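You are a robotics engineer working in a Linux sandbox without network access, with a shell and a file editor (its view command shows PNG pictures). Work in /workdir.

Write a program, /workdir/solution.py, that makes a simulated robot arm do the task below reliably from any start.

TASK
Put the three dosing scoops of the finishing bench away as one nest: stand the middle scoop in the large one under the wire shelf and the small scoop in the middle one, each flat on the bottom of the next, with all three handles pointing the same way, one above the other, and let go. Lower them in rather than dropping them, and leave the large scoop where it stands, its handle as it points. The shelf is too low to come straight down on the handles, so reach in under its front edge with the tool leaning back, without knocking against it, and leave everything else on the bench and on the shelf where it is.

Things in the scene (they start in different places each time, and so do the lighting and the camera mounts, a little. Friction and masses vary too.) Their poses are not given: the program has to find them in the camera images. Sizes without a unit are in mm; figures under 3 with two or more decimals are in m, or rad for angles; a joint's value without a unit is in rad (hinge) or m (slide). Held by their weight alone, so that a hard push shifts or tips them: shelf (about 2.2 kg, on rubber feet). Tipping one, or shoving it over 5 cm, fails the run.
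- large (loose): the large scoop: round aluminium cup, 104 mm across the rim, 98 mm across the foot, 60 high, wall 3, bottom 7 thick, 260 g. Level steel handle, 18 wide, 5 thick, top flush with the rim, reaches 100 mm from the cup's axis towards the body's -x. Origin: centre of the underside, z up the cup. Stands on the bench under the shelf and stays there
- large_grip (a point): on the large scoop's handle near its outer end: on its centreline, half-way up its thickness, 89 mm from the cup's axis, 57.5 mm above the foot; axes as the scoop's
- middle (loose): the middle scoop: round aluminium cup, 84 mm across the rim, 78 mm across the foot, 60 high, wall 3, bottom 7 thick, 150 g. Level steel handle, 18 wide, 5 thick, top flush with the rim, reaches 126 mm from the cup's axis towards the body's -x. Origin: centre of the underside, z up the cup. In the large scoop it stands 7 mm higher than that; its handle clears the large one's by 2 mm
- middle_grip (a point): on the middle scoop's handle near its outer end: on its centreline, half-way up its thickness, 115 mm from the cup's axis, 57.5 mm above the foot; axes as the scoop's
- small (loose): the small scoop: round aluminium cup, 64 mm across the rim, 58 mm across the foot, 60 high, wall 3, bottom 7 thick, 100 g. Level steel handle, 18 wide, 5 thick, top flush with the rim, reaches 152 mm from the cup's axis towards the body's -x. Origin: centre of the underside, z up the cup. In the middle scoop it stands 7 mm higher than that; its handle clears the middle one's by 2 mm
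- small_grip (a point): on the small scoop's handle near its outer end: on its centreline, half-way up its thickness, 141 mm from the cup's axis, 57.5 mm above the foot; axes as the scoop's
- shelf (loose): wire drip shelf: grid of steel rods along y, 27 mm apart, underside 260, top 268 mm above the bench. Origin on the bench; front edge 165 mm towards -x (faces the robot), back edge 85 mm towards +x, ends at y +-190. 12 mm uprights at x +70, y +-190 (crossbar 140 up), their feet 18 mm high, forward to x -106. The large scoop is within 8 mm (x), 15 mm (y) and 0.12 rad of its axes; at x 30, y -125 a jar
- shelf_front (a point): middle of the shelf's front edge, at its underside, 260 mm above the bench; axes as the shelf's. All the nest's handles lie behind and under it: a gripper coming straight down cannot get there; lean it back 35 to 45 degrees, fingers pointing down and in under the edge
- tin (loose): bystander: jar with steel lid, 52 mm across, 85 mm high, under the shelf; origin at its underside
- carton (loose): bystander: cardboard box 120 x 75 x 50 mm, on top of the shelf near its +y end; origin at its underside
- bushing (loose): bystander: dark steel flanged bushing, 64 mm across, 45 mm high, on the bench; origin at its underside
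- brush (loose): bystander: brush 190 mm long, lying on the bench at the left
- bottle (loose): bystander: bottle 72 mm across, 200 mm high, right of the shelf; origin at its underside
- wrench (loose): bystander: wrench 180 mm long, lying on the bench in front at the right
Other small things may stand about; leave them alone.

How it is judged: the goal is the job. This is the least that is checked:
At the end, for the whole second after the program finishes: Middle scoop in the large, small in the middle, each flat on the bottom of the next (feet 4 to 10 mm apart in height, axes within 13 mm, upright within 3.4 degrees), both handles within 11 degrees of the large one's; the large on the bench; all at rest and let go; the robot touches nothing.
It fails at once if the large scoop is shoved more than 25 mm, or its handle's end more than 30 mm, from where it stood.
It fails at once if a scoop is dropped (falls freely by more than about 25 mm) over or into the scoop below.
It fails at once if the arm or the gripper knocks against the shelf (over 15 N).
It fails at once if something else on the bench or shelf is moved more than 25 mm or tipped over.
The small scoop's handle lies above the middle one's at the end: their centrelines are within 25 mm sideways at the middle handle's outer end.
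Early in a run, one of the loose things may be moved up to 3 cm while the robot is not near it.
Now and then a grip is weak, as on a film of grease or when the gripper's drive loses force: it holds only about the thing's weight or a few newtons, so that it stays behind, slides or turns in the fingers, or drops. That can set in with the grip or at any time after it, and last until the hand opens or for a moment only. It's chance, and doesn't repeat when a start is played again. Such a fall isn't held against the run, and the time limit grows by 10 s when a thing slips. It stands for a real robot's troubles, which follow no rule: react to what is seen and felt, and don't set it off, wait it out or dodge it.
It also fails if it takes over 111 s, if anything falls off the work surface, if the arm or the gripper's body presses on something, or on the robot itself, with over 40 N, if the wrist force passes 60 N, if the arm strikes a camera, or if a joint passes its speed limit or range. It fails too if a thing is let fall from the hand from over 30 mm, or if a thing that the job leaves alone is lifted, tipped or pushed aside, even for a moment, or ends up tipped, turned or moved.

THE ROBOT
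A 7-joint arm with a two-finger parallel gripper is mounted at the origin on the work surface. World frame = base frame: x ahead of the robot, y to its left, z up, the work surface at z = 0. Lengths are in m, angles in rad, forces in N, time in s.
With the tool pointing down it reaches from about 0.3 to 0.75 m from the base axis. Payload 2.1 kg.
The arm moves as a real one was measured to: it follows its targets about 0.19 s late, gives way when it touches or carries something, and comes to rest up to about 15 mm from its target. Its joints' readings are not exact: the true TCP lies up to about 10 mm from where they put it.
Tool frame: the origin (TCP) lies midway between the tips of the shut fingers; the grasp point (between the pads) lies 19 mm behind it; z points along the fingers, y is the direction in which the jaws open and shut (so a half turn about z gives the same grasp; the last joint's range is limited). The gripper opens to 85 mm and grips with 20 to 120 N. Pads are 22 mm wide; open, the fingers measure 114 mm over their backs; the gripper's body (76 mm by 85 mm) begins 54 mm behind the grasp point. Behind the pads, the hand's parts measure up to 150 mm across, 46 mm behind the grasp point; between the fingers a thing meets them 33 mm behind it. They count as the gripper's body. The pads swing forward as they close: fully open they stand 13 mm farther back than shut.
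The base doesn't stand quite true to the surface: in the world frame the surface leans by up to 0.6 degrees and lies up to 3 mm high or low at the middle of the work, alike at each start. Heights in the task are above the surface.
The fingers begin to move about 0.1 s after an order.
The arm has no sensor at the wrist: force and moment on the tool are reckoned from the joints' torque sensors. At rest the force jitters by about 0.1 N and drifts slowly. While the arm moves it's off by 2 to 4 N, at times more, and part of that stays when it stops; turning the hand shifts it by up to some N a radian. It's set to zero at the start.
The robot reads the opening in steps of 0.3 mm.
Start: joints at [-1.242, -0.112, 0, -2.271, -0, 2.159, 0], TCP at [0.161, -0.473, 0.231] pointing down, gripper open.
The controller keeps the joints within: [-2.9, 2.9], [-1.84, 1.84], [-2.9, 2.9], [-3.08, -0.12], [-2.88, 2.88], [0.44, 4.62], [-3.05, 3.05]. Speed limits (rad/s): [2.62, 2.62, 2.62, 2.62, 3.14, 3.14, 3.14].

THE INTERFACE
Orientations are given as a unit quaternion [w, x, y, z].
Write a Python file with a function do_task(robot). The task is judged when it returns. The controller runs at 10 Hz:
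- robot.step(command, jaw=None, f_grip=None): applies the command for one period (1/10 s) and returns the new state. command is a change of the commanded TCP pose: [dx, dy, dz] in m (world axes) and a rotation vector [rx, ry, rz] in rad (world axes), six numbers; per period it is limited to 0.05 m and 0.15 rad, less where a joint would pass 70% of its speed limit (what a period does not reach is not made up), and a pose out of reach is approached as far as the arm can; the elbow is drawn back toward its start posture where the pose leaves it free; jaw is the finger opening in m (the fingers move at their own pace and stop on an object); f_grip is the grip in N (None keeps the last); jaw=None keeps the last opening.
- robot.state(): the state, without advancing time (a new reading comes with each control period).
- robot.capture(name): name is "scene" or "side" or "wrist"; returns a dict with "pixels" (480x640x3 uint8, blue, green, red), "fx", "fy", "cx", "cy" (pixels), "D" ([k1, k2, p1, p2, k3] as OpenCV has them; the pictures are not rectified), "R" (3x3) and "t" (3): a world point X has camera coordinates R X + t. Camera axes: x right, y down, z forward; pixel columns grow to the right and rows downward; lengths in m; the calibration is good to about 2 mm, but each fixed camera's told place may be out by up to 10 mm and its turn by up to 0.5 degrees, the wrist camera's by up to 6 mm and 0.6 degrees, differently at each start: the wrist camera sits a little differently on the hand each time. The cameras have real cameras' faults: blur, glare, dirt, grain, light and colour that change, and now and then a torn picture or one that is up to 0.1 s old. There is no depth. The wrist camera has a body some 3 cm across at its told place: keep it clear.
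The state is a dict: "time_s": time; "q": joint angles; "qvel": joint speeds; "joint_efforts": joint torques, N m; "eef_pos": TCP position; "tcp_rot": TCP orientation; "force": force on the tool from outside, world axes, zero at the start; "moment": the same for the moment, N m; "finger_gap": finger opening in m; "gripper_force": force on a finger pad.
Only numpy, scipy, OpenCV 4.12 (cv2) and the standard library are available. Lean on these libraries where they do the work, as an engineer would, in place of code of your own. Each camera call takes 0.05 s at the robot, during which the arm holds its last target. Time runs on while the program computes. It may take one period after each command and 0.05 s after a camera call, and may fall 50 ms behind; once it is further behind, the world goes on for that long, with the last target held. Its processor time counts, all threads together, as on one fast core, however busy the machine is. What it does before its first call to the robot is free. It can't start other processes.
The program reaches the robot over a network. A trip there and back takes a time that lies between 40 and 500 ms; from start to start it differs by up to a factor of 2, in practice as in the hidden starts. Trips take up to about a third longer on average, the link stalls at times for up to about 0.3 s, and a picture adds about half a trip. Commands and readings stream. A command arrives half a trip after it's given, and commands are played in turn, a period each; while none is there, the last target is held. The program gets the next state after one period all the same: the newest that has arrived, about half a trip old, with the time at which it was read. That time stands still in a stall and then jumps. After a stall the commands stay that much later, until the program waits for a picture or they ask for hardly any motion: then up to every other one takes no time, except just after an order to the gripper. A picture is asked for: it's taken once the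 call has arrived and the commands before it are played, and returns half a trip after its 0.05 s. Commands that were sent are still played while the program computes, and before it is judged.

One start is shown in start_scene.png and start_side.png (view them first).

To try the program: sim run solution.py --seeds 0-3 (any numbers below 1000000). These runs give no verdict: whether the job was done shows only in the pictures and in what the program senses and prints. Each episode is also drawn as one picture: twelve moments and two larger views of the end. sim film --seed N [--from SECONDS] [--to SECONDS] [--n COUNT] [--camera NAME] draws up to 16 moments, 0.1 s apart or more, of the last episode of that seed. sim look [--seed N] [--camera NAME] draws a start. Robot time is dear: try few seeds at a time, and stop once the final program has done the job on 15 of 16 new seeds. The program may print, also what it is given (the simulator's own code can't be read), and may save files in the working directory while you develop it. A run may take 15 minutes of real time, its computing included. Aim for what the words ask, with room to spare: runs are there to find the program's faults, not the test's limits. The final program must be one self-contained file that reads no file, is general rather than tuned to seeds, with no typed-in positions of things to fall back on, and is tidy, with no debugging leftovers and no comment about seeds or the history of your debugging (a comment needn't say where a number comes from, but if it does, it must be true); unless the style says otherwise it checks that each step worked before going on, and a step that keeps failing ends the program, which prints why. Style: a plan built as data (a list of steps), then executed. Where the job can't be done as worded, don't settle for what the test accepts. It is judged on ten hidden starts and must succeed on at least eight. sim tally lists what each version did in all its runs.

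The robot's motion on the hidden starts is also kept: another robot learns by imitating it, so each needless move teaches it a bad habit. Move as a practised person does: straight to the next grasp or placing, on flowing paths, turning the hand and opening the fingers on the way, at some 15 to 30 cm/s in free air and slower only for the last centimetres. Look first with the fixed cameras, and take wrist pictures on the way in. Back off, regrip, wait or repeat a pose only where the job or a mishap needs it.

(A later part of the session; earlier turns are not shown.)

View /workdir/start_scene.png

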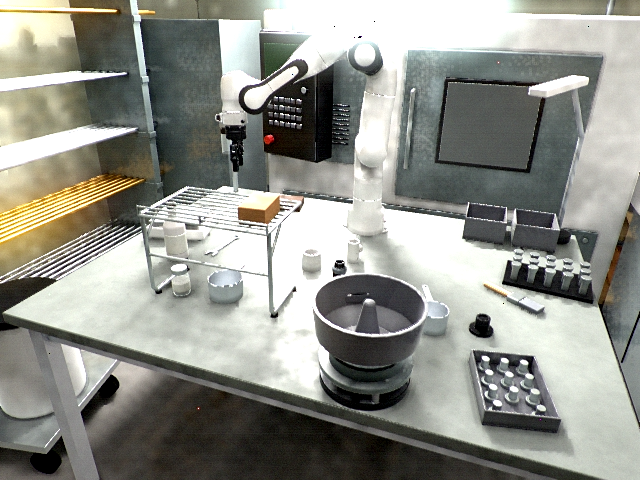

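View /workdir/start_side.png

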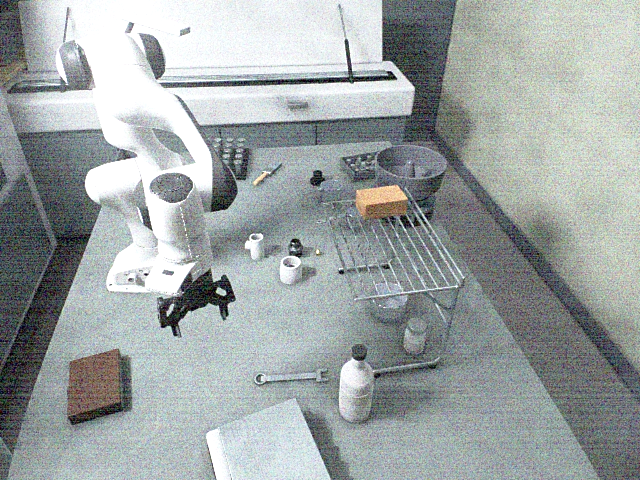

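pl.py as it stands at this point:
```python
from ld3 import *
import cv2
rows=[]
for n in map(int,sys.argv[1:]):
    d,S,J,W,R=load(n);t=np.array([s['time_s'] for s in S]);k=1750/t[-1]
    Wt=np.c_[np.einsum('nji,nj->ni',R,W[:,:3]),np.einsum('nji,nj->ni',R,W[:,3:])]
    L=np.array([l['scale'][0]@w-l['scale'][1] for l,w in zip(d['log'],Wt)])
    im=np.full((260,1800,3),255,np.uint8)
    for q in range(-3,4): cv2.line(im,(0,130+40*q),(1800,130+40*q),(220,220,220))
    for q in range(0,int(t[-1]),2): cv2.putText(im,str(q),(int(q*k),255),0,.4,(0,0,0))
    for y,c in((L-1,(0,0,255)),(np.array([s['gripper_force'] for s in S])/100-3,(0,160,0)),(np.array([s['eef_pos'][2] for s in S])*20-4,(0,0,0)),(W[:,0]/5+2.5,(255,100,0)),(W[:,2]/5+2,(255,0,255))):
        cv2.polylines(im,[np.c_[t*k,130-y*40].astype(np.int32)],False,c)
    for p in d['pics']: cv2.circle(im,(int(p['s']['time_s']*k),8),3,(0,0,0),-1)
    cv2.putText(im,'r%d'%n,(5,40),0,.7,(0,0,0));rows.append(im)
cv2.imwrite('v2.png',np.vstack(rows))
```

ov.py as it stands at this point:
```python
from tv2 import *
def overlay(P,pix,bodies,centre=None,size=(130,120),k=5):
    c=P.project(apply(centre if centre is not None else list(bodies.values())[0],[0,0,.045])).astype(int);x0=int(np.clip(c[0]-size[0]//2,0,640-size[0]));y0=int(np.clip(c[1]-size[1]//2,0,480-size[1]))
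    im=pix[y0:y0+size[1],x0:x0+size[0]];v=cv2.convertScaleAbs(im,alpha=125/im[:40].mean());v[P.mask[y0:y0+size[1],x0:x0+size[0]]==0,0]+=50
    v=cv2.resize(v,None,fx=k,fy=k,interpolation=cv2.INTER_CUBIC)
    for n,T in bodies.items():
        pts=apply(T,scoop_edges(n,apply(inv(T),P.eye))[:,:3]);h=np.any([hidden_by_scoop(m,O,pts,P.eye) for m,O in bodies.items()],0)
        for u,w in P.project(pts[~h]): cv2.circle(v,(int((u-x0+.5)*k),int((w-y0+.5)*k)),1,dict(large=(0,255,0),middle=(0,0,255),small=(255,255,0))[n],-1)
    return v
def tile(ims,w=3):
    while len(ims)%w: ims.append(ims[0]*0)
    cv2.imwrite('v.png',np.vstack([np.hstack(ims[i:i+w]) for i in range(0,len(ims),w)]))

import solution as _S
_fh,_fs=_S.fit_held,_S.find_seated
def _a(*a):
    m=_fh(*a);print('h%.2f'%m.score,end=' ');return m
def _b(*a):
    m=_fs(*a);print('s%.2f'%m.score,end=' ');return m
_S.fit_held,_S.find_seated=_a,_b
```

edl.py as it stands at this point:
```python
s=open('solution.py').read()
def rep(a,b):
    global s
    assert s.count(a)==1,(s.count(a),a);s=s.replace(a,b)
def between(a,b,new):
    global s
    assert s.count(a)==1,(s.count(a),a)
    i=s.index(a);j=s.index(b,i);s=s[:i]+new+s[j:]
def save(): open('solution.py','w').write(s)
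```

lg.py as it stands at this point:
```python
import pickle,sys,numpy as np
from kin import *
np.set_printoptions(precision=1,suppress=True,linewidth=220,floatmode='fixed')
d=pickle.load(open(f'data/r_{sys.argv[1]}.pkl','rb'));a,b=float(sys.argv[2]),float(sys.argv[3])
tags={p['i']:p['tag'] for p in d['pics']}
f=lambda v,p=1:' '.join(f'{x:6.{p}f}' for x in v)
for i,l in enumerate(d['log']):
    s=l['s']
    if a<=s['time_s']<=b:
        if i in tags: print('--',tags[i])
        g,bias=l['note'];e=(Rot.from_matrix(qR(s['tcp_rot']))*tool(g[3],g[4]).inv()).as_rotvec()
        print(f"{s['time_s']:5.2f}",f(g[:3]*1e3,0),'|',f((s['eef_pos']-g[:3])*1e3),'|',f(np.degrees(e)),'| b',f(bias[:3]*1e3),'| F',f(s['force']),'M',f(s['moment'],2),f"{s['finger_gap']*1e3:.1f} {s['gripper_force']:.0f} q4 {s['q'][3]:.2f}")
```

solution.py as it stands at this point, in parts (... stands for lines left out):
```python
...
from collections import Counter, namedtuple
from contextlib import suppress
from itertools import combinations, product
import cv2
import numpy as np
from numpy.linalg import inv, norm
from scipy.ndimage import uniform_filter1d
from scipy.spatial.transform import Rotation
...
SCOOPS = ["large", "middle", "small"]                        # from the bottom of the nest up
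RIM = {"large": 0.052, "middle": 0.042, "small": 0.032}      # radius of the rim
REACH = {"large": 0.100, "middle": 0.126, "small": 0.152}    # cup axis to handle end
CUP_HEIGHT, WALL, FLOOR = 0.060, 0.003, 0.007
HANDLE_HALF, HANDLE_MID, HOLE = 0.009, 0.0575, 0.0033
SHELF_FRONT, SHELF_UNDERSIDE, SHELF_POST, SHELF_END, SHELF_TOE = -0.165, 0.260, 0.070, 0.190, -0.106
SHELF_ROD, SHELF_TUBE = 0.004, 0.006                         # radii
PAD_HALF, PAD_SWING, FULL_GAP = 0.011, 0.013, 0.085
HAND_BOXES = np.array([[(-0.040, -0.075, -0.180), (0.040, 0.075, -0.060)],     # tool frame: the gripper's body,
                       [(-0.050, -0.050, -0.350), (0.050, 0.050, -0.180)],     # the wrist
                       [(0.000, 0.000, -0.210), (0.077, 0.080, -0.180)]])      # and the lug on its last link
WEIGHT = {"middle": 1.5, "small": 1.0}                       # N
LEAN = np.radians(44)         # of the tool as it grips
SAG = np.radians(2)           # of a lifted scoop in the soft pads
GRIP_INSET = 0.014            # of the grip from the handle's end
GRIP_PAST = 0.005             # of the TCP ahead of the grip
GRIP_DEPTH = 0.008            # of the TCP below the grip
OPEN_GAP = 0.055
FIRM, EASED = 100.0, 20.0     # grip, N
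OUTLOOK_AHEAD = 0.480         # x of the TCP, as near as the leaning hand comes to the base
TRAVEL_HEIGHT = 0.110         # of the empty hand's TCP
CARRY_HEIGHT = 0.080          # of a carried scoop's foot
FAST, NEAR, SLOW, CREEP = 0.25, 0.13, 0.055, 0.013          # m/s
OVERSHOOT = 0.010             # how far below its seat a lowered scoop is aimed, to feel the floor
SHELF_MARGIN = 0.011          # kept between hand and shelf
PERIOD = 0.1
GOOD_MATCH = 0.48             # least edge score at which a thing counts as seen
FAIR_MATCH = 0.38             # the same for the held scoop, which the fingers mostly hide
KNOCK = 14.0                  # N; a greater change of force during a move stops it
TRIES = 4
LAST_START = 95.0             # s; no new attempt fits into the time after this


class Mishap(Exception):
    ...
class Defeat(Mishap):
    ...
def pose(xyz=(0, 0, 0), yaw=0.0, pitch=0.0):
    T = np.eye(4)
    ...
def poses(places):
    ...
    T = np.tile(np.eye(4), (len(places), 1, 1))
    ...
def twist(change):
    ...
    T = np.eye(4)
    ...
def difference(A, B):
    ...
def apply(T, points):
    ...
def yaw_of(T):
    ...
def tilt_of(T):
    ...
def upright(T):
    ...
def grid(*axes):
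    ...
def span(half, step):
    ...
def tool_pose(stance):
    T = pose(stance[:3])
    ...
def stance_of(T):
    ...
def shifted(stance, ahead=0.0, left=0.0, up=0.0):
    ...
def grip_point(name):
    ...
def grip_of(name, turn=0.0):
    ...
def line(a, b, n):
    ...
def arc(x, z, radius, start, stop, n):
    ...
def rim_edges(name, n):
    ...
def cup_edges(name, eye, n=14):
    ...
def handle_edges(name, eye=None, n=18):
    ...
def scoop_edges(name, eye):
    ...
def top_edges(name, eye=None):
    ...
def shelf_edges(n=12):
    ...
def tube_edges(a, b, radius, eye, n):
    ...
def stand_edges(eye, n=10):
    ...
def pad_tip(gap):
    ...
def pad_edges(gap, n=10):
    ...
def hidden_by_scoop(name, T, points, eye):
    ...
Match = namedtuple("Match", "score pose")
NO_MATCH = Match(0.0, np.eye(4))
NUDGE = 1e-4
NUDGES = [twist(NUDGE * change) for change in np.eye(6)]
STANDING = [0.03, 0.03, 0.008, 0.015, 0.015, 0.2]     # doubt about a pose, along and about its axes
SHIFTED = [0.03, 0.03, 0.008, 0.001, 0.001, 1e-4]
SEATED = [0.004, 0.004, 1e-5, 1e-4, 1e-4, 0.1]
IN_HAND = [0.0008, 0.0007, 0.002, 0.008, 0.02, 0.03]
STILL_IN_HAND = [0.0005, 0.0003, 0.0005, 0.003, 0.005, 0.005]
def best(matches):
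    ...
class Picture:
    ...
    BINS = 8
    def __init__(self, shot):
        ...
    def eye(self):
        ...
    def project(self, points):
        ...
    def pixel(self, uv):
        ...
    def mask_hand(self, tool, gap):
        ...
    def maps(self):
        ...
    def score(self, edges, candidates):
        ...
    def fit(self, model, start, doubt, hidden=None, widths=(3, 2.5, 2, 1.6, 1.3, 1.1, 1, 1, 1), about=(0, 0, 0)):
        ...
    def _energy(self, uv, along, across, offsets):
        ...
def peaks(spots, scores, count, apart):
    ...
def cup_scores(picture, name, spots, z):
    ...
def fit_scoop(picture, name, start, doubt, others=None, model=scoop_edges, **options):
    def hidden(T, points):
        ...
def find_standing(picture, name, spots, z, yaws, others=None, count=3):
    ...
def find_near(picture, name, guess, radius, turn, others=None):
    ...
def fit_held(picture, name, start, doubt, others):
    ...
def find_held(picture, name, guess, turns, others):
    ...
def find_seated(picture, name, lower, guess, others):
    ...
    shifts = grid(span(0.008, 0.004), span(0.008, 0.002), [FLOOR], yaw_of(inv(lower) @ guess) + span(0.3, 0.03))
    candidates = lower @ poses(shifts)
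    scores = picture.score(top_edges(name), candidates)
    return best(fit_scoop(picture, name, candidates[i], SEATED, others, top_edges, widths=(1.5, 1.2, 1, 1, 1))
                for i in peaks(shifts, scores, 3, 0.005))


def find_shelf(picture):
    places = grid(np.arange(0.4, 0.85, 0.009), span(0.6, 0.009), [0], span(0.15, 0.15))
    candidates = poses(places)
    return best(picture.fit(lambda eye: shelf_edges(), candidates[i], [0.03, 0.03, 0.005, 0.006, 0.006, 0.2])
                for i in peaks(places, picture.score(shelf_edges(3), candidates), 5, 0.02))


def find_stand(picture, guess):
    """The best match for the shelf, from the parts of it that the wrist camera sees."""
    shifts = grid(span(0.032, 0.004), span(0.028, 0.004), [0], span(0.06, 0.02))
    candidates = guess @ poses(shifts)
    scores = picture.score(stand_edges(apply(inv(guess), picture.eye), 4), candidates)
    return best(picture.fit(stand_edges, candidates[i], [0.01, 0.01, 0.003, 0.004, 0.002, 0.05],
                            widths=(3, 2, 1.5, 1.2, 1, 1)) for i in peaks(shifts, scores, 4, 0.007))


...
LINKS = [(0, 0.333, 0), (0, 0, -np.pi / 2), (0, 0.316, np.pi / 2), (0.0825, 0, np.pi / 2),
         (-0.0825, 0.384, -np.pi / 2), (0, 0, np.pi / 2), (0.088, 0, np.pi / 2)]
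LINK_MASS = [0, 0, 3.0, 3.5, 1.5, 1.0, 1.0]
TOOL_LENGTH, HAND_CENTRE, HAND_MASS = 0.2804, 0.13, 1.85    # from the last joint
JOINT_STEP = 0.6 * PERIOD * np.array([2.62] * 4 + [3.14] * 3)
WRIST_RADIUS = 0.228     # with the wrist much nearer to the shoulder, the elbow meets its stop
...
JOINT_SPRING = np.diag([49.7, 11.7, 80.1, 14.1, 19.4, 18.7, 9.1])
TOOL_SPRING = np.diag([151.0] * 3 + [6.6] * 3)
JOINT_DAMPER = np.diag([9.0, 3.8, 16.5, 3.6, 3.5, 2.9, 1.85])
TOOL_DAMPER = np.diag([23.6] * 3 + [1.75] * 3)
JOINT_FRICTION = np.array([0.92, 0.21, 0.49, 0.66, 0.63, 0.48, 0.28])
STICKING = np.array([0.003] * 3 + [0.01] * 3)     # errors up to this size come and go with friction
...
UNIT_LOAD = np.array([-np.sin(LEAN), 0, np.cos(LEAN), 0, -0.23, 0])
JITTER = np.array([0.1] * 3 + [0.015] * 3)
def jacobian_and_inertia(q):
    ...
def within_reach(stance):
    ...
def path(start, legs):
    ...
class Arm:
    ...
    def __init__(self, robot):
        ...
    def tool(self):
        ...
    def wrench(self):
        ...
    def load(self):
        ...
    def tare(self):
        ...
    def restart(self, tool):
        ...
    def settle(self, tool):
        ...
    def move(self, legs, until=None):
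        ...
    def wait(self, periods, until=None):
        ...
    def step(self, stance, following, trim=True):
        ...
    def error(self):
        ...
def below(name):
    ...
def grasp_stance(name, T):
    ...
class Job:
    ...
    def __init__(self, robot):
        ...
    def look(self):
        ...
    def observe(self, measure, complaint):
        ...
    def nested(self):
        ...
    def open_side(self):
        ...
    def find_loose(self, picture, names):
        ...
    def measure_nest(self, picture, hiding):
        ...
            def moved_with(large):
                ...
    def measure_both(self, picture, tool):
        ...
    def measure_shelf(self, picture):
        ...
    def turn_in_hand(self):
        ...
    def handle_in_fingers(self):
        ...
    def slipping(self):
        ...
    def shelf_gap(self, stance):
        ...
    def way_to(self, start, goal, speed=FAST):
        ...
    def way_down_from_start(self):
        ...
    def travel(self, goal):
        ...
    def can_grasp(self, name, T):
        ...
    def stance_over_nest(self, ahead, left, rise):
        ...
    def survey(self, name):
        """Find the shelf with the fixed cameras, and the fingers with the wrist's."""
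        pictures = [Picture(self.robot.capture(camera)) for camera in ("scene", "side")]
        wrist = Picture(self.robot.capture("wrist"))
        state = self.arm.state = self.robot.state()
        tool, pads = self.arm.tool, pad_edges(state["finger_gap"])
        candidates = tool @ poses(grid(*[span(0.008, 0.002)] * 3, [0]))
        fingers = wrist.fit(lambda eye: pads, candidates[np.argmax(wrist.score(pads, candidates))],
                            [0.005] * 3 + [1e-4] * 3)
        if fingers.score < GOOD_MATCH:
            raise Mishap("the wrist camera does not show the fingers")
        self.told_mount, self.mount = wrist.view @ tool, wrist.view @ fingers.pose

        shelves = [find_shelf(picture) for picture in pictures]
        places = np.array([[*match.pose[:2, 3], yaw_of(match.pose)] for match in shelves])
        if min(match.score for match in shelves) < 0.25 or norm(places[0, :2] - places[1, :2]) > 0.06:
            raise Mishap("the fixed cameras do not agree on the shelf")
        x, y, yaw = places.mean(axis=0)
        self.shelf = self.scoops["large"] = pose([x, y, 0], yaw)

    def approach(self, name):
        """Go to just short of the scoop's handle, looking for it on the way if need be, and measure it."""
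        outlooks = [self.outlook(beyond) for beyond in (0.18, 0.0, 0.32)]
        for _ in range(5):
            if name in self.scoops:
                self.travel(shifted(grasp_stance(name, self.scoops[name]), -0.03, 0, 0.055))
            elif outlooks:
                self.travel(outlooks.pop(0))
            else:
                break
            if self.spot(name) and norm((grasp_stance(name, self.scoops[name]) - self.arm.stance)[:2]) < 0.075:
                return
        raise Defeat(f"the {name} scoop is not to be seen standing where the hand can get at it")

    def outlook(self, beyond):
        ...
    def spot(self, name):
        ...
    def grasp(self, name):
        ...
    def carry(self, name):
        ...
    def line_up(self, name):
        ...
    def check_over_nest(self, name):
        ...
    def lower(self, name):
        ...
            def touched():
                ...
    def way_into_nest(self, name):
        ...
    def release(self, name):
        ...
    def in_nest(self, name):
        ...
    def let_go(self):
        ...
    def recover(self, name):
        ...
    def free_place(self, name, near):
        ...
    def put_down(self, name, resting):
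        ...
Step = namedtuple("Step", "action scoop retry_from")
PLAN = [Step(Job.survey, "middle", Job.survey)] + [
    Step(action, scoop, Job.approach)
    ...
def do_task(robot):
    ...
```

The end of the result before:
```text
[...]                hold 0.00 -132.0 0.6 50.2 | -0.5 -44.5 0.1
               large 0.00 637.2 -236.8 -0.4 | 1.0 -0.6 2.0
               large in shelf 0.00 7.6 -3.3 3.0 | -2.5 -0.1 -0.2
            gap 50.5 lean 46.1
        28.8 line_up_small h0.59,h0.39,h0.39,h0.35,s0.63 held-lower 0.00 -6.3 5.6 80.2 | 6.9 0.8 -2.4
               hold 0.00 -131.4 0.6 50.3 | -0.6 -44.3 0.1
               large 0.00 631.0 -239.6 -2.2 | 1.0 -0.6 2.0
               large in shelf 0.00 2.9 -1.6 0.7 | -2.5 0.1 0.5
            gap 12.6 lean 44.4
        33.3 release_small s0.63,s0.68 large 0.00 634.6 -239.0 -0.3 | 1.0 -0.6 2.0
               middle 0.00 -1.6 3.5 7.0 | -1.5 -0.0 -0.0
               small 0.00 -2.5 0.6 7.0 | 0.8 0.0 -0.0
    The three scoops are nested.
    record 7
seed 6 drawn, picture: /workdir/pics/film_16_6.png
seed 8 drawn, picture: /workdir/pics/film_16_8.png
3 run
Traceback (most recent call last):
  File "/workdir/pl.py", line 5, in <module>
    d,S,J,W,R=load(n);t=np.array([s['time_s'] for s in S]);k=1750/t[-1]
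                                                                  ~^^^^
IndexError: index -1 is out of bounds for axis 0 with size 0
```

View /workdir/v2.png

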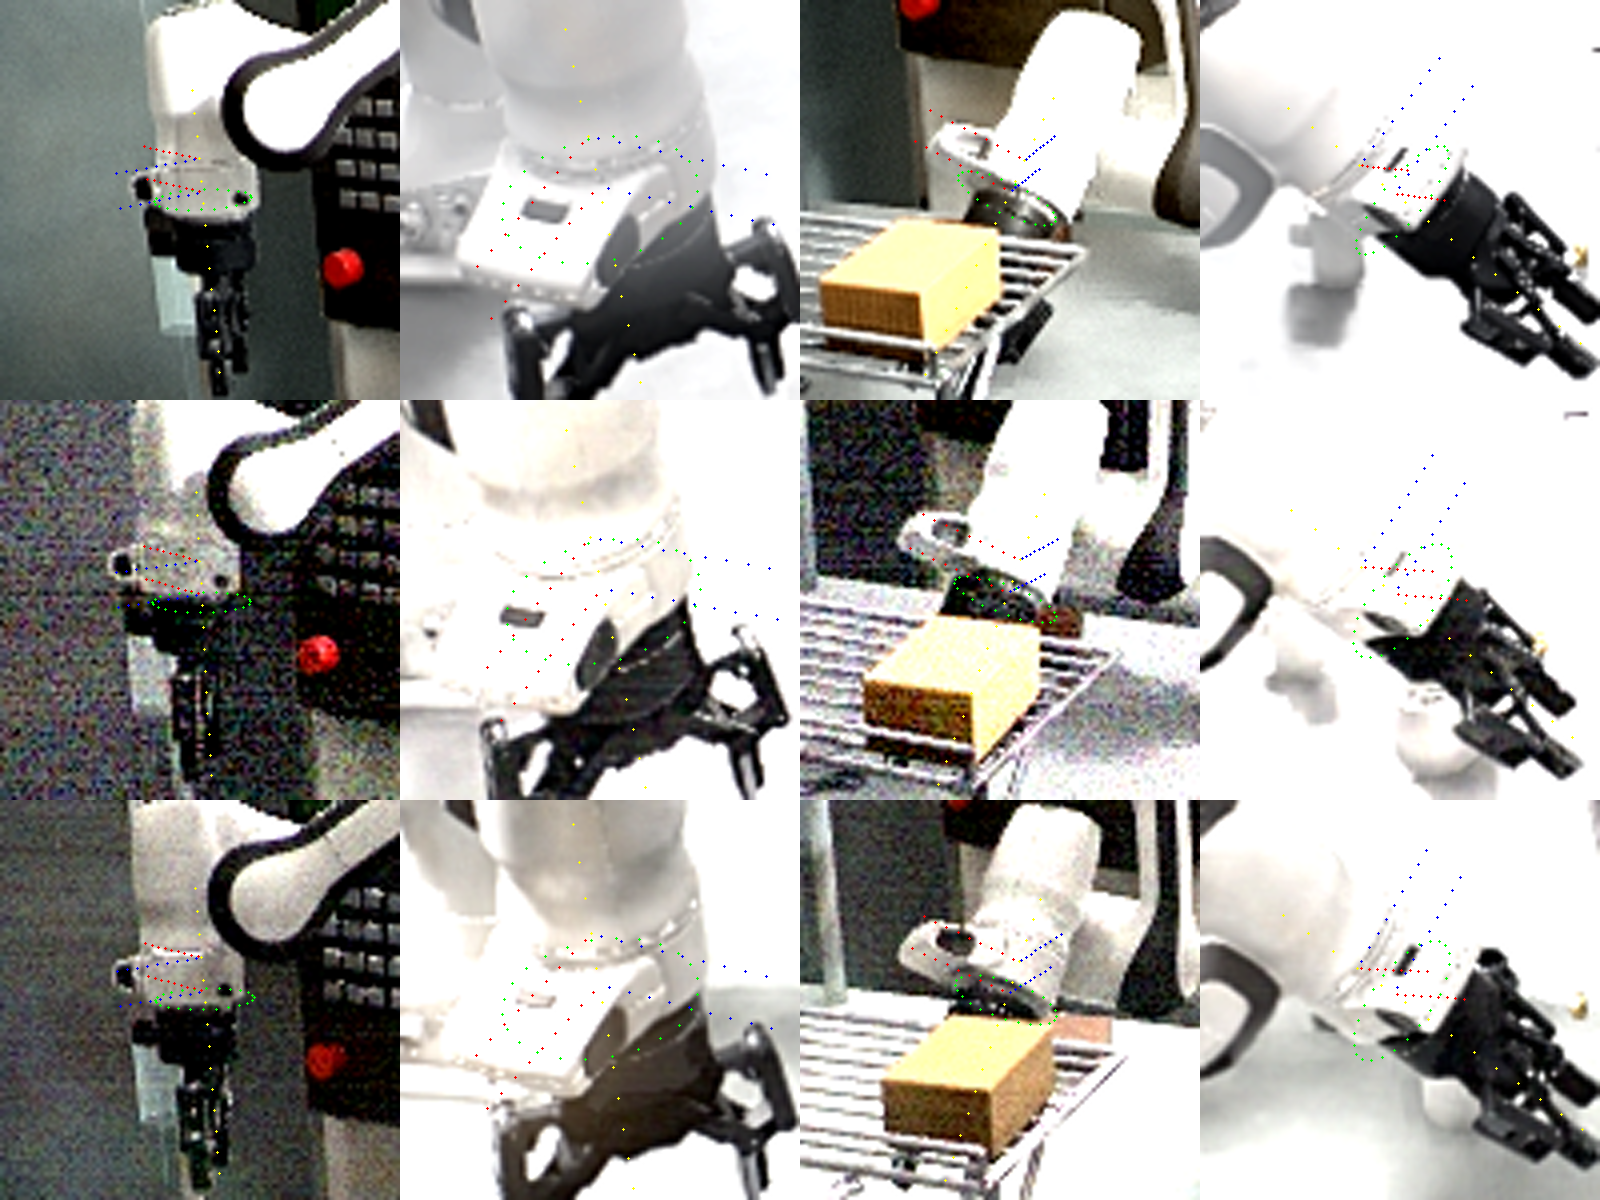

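```bash
cd /workdir && python3 pl.py 6 7; cat > t12.py <<'E'
from ov import *
ims=[]
for f in sys.argv[1:]:
  d=pickle.load(open(f'data/{f}.pkl','rb'))
  for p in d['pics'][:2]:
    P=Picture(p['cam']);t=time.time();m=find_shelf(P);sh(f"{f} {p['name']} {time.time()-t:.2f}",m)
    v=cv2.undistort(p['cam']['pixels'],P.K,np.array(p['cam']['D']));v=cv2.resize(cv2.convertScaleAbs(v,alpha=120/v.mean()),None,fx=1.5,fy=1.5)
    for u,w in P.project(apply(m.pose,shelf_edges()[:,:3])): cv2.circle(v,(int(u*1.5),int(w*1.5)),1,(0,255,0),-1)
    ims.append(v)
tile(ims[:4],2)
E
python3 t12.py r_5
```

View /workdir/v.png

View /workdir/v2.png

```text
    r_5 scene 0.14 0.61 [ 666.8 -211.8   22.9] [-3.5  0.7  0.5]
    r_5 side 0.11 0.59 [ 616.9 -276.4   15. ] [-3.5  1.6 -1.3]
```

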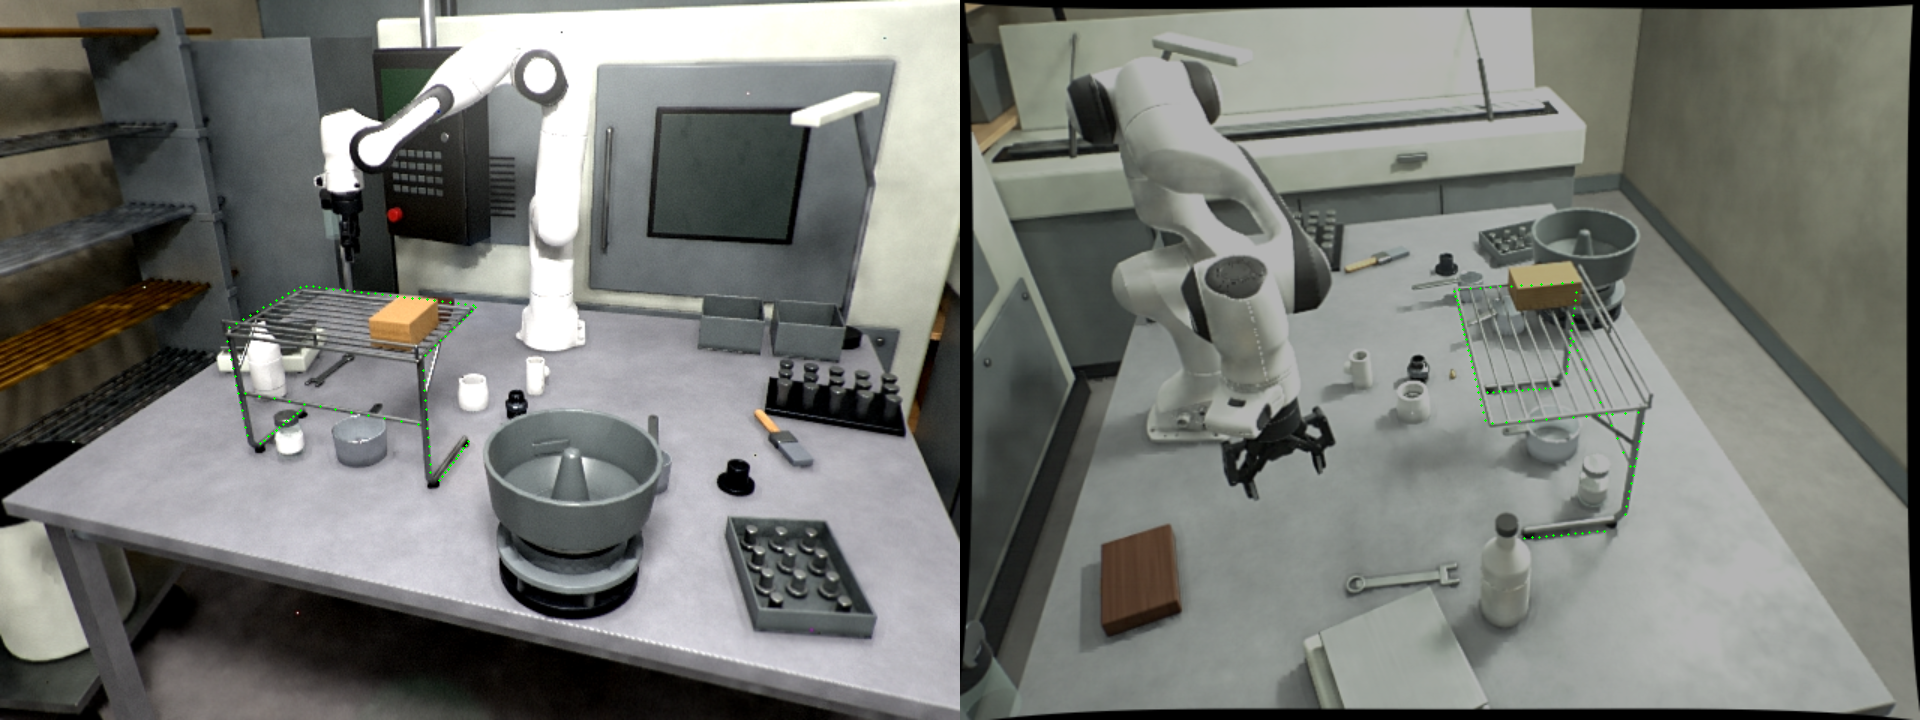

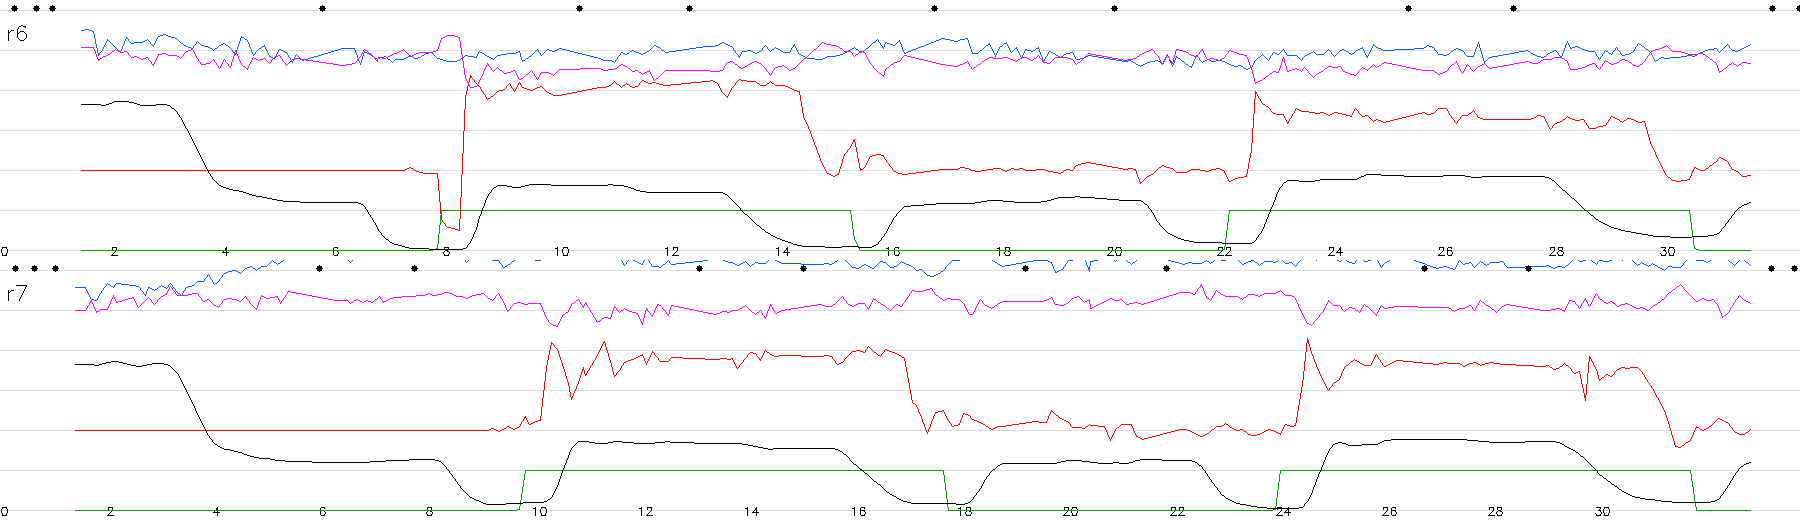

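```bash
cd /workdir && python3 - <<'E'
from edl import *
between("def find_shelf(","def find_stand(",'''def shelf_matches(picture):
    places = grid(np.arange(0.4, 0.85, 0.009), span(0.6, 0.009), [0], span(0.15, 0.15))
    candidates = poses(places)
    return [picture.fit(lambda eye: shelf_edges(), candidates[i], [0.03, 0.03, 0.002, 0.004, 0.004, 0.2])
            for i in peaks(places, picture.score(shelf_edges(3), candidates), 6, 0.02)]


def find_shelf(pictures):
    """The best pair of matches in two far pictures whose lines of sight cross at the right height."""
    found, eyes, centre = [], np.array([picture.eye for picture in pictures]), np.array([-0.03, 0, 0.17])
    for pair in product(*map(shelf_matches, pictures)):
        rays = np.array([apply(match.pose, centre) for match in pair]) - eyes
        ends = eyes + np.linalg.lstsq(rays.T * [1, -1], eyes[1] - eyes[0])[0][:, None] * rays
        (x, y, z), yaws = ends.mean(axis=0), [yaw_of(match.pose) for match in pair]
        if norm(ends[0] - ends[1]) < 0.05 and abs(z - centre[2]) < 0.04 and np.ptp(yaws) < 0.15:
            found.append(Match(np.mean([match.score for match in pair]),
                               pose([x, y, centre[2]], np.mean(yaws)) @ pose(-centre)))
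    return best(found)


''')
between("        shelves = [find_shelf","    def approach",'''        shelf = find_shelf(pictures)
        if shelf.score < FAIR_MATCH:
            raise Mishap("the fixed cameras do not agree on the shelf")
        self.shelf = self.scoops["large"] = shelf.pose

''')
rep("# the same for the held scoop, which the fingers mostly hide","# the same for a thing that is mostly hidden, or far off")
save()
E
cat > t12.py <<'E'
from ov import *
for f in sorted(glob.glob('data/p1_*'))+sorted(glob.glob('data/r_*')):
  d=pickle.load(open(f,'rb'));Ps=[Picture(p['cam']) for p in d['pics'][:2]];t=time.time();m=find_shelf(Ps)
  j=d['pics'][-1].get('job',{})
  print(f,'%.2f %.2fs'%(m.score,time.time()-t),m.pose[:2,3]*1e3,'%.1f'%np.degrees(yaw_of(m.pose)),[' '.join('%.2f'%x.score for x in shelf_matches(P)) for P in Ps],*[(T[:2,3]*1e3,round(np.degrees(yaw_of(T)),1)) for T in [j.get('shelf')] if T is not None])
E
python3 t12.py; python3 lg.py 7 10.5 17.8 | cut -c1-105
```

```text
data/p1_0.pkl 0.58 0.28s [ 629. -249.] -0.3 ['0.59 0.59 0.59 0.46 0.58 0.45', '0.57 0.46 0.57 0.43 0.47 0.50']
data/p1_1.pkl 0.56 0.23s [ 646.6 -273.1] 2.2 ['0.59 0.60 0.57 0.56 0.39 0.60', '0.51 0.44 0.39 0.43 0.43 0.42']
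data/p1_2.pkl 0.56 0.24s [ 635.2 -251.8] -4.4 ['0.58 0.57 0.58 0.59 0.48 0.49', '0.42 0.47 0.53 0.47 0.42 0.38']
data/p1_3.pkl 0.60 0.25s [ 639.9 -265.5] -3.6 ['0.55 0.56 0.56 0.54 0.58 0.32', '0.61 0.57 0.42 0.58 0.41 0.38']
data/r_0.pkl 0.56 0.22s [ 635.2 -251.8] -4.4 ['0.58 0.57 0.58 0.59 0.48 0.49', '0.42 0.47 0.53 0.47 0.42 0.38']
data/r_1.pkl 0.59 0.25s [ 645.8 -269.5] -2.0 ['0.57 0.58 0.57 0.57 0.48 0.50', '0.61 0.61 0.41 0.46 0.51 0.40']
data/r_2.pkl 0.57 0.24s [ 645.4 -259.6] -1.7 ['0.57 0.56 0.57 0.38 0.35 0.42', '0.48 0.57 0.45 0.43 0.50 0.46']
data/r_3.pkl 0.57 0.24s [ 645.4 -259.6] -1.7 ['0.57 0.56 0.57 0.38 0.35 0.42', '0.48 0.57 0.45 0.43 0.50 0.46']
data/r_4.pkl 0.59 0.25s [ 645.8 -269.5] -2.0 ['0.57 0.58 0.57 0.57 0.48 0.50', '0.61 0.61 0.41 0.46 0.51 0.40']
data/r_5.pkl 0.58 0.23s [ 629.1 -246.8] -2.6 ['0.57 0.56 0.49 0.59 0.49 0.40', '0.56 0.48 0.56 0.54 0.43 0.44']
data/r_6.pkl 0.59 0.25s [ 645.8 -269.5] -2.0 ['0.57 0.58 0.57 0.57 0.48 0.50', '0.61 0.61 0.41 0.46 0.51 0.40'] (array([ 636.7, -264.4]), np.float64(-0.8))
data/r_7.pkl 0.56 0.24s [ 628.9 -250. ] 1.6 ['0.59 0.59 0.48 0.57 0.48 0.58', '0.52 0.40 0.52 0.43 0.39 0.34'] (array([ 628. , -238.1]), np.float64(3.6))
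10.58    536    284    126 |    6.6   14.8  -28.0 |   -0.4   -0.0    0.5 | b   -0.4    0.3    0.0 | F    
10.69    533    268    132 |    8.4   28.9  -15.4 |   -0.2   -0.4    1.0 | b   -0.4    0.3   -0.0 | F    
10.76    530    248    135 |   10.3   46.6   -9.0 |   -0.1   -0.6    1.7 | b   -0.5    0.2   -0.0 | F    
10.89    527    224    136 |    9.5   55.1   -0.6 |   -0.0   -0.5    1.8 | b   -0.5    0.2   -0.1 | F    
10.97    523    198    136 |   10.0   64.7    0.0 |   -0.3   -0.2    2.2 | b   -0.5    0.2   -0.1 | F    
11.02    519    173    135 |   12.9   80.1    0.6 |   -0.3   -0.3    2.7 | b   -0.5    0.2   -0.2 | F    
11.02    515    148    135 |   16.8  105.3    0.8 |   -0.3   -0.3    3.6 | b   -0.5    0.2   -0.2 | F    
11.24    511    123    135 |   15.8   65.3   -1.2 |   -0.6   -0.4    2.1 | b   -0.5    0.2   -0.2 | F    
11.38    507     98    135 |   13.9   55.3   -1.0 |   -0.5   -0.3    1.7 | b   -0.5    0.2   -0.2 | F    
11.48    504     73    134 |   13.4   68.0    0.1 |   -0.4   -0.1    2.1 | b   -0.6    0.2   -0.2 | F    
11.57    500     47    134 |   13.9   84.8    1.2 |   -0.1   -0.1    2.9 | b   -0.6    0.2   -0.2 | F    
11.67    496     22    134 |   14.2   92.1    1.4 |    0.0   -0.2    3.3 | b   -0.6    0.2   -0.2 | F    
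11.76    493     -3    134 |   14.8   93.9    1.0 |   -0.0   -0.2    3.4 | b   -0.6    0.2   -0.2 | F    
11.85    490    -28    133 |   14.1   93.1    0.5 |   -0.1   -0.1    3.3 | b   -0.6    0.2   -0.2 | F    
11.99    489    -52    133 |    9.7   80.0   -0.1 |   -0.2   -0.1    2.8 | b   -0.6    0.2   -0.2 | F    
12.08    488    -77    133 |    6.2   81.7   -0.3 |   -0.1   -0.1    2.8 | b   -0.6    0.2   -0.2 | F    
12.17    488   -100    133 |    2.5   85.0    0.1 |   -0.0   -0.0    2.9 | b   -0.6    0.2   -0.2 | F    
12.28    489   -120    132 |   -2.8   80.2    0.8 |    0.1   -0.0    2.6 | b   -0.6    0.2   -0.2 | F    
12.37    489   -135    132 |   -3.7   74.1    1.9 |    0.1   -0.1    2.4 | b   -0.6    0.2   -0.2 | F    
12.43    489   -144    132 |   -2.6   67.9    2.7 |    0.1   -0.1    2.2 | b   -0.6    0.2   -0.2 | F    
12.57    489   -148    132 |   -0.2   39.0    3.0 |   -0.1   -0.2    1.1 | b   -0.6    0.2   -0.2 | F    
12.63    489   -149    132 |   -0.2   27.1    2.7 |   -0.2   -0.1    0.7 | b   -0.6    0.2   -0.2 | F    
-- carry_middle
13.47    488   -155    134 |    1.1    8.6   -1.3 |    0.4    0.1    0.7 | b    0.1    2.5   -1.0 | F    
13.61    490   -158    134 |   -0.4   11.5   -0.9 |    0.4    0.1    0.7 | b    0.0    2.1   -0.9 | F    
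13.72    492   -164    133 |   -3.0   17.2   -0.1 |    0.4    0.2    0.7 | b   -0.2    1.5   -0.7 | F    
13.78    496   -172    132 |   -6.4   24.5    1.1 |    0.4    0.2    0.7 | b   -0.3    0.9   -0.6 | F    
13.88    501   -183    130 |   -7.9   28.4    3.2 |    0.2    0.0    0.5 | b   -0.5    0.3   -0.4 | F    
14.03    506   -194    129 |   -8.5   25.0    3.1 |   -0.3   -0.1    0.3 | b   -0.8    0.2   -0.4 | F    
14.12    511   -206    128 |  -10.3   26.3    2.7 |   -0.4   -0.0    0.2 | b   -0.8    0.2   -0.4 | F    
14.22    516   -217    126 |  -11.0   28.5    2.9 |   -0.4   -0.1    0.3 | b   -0.8    0.1   -0.4 | F    
14.31    520   -226    125 |  -10.6   28.7    3.2 |   -0.3   -0.2    0.4 | b   -0.9    0.1   -0.4 | F    
14.40    523   -233    124 |   -9.3   25.5    2.6 |   -0.4    0.1    0.4 | b   -0.9    0.1   -0.4 | F    
14.50    525   -238    123 |   -6.6   19.1    2.7 |   -0.6    0.2    0.3 | b   -0.9    0.1   -0.4 | F    
14.60    526   -240    123 |   -3.7   11.7    3.2 |   -0.7    0.2    0.1 | b   -0.9    0.1   -0.4 | F    
14.70    527   -240    123 |   -1.4    5.3    3.6 |   -0.8    0.1    0.1 | b   -1.0    0.1   -0.4 | F    
-- line_up_middle
15.45    527   -240    126 |   -0.8    1.9    0.5 |   -0.3    0.1    0.1 | b   -1.2   -0.1   -2.8 | F    
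15.56    528   -240    124 |   -1.0    2.3    2.5 |   -0.3    0.4    0.1 | b   -1.2   -0.2   -2.8 | F    
15.64    528   -240    121 |   -1.4    2.6    5.7 |   -0.3    0.9    0.1 | b   -1.1   -0.4   -2.7 | F    
15.76    528   -241    116 |   -1.9    2.2    9.4 |   -0.4    1.3   -0.1 | b   -1.0   -0.6   -2.7 | F    
15.86    529   -241    111 |   -2.2    1.8   11.1 |   -0.5    1.4   -0.2 | b   -1.0   -0.8   -2.7 | F    
15.94    529   -241    105 |   -1.8    2.4   12.0 |   -0.4    1.3   -0.1 | b   -0.9   -0.9   -2.7 | F    
16.04    530   -241     98 |   -1.2    3.4   11.5 |   -0.3    0.9    0.1 | b   -0.8   -1.0   -2.6 | F    
16.16    530   -241     91 |   -0.8    3.7   11.1 |   -0.2    0.4    0.2 | b   -0.8   -1.1   -2.6 | F    
16.27    530   -241     85 |   -1.5    2.4   12.4 |   -0.2   -0.0    0.1 | b   -0.8   -1.2   -2.6 | F    
16.35    530   -241     78 |   -2.5    1.0   14.3 |   -0.3   -0.2    0.0 | b   -0.7   -1.3   -2.6 | F    
16.44    530   -241     72 |   -2.9    0.2   15.0 |   -0.4   -0.5    0.0 | b   -0.7   -1.3   -2.6 | F    
16.57    531   -241     68 |   -2.2   -0.1   12.9 |   -0.5   -0.7    0.0 | b   -0.6   -1.4   -2.6 | F    
16.66    531   -241     64 |   -1.8    0.0   11.3 |   -0.6   -0.8    0.1 | b   -0.5   -1.4   -2.6 | F    
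16.76    531   -241     61 |   -1.3    0.1    9.0 |   -0.6   -0.8    0.1 | b   -0.4   -1.4   -2.6 | F    
16.87    532   -241     58 |   -0.9    0.2    6.8 |   -0.7   -0.8    0.1 | b   -0.4   -1.4   -2.6 | F    
16.96    532   -241     57 |   -0.8    0.2    5.8 |   -0.7   -0.7    0.1 | b   -0.4   -1.4   -2.6 | F    
17.02    532   -241     55 |   -0.9    0.1    5.8 |   -0.7   -0.8    0.0 | b   -0.4   -1.4   -2.6 | F    
17.17    532   -241     54 |   -0.9    0.1    4.5 |   -0.6   -0.6   -0.0 | b   -0.4   -1.4   -2.6 | F    
17.25    533   -241     53 |   -0.6   -0.2    5.3 |   -0.6   -0.7   -0.0 | b   -0.4   -1.4   -2.6 | F    
17.35    533   -241     53 |   -0.2   -0.8    5.6 |   -0.7   -0.7   -0.1 | b   -0.4   -1.4   -2.6 | F    
17.45    533   -241     53 |    0.3   -1.3    5.6 |   -0.7   -0.6   -0.1 | b   -0.4   -1.4   -2.6 | F    
17.53    533   -243     58 |    0.5   -0.3    0.0 |   -0.7    0.0   -0.0 | b   -0.4   -1.4   -2.6 | F    
17.60    533   -243     58 |    0.7   -0.6    0.2 |   -0.7    0.0   -0.1 | b   -0.4   -1.4   -2.6 | F    
17.76    533   -243     58 |    0.5   -0.5    0.3 |   -0.7    0.1   -0.1 | b   -0.4   -1.4   -2.6 | F
```

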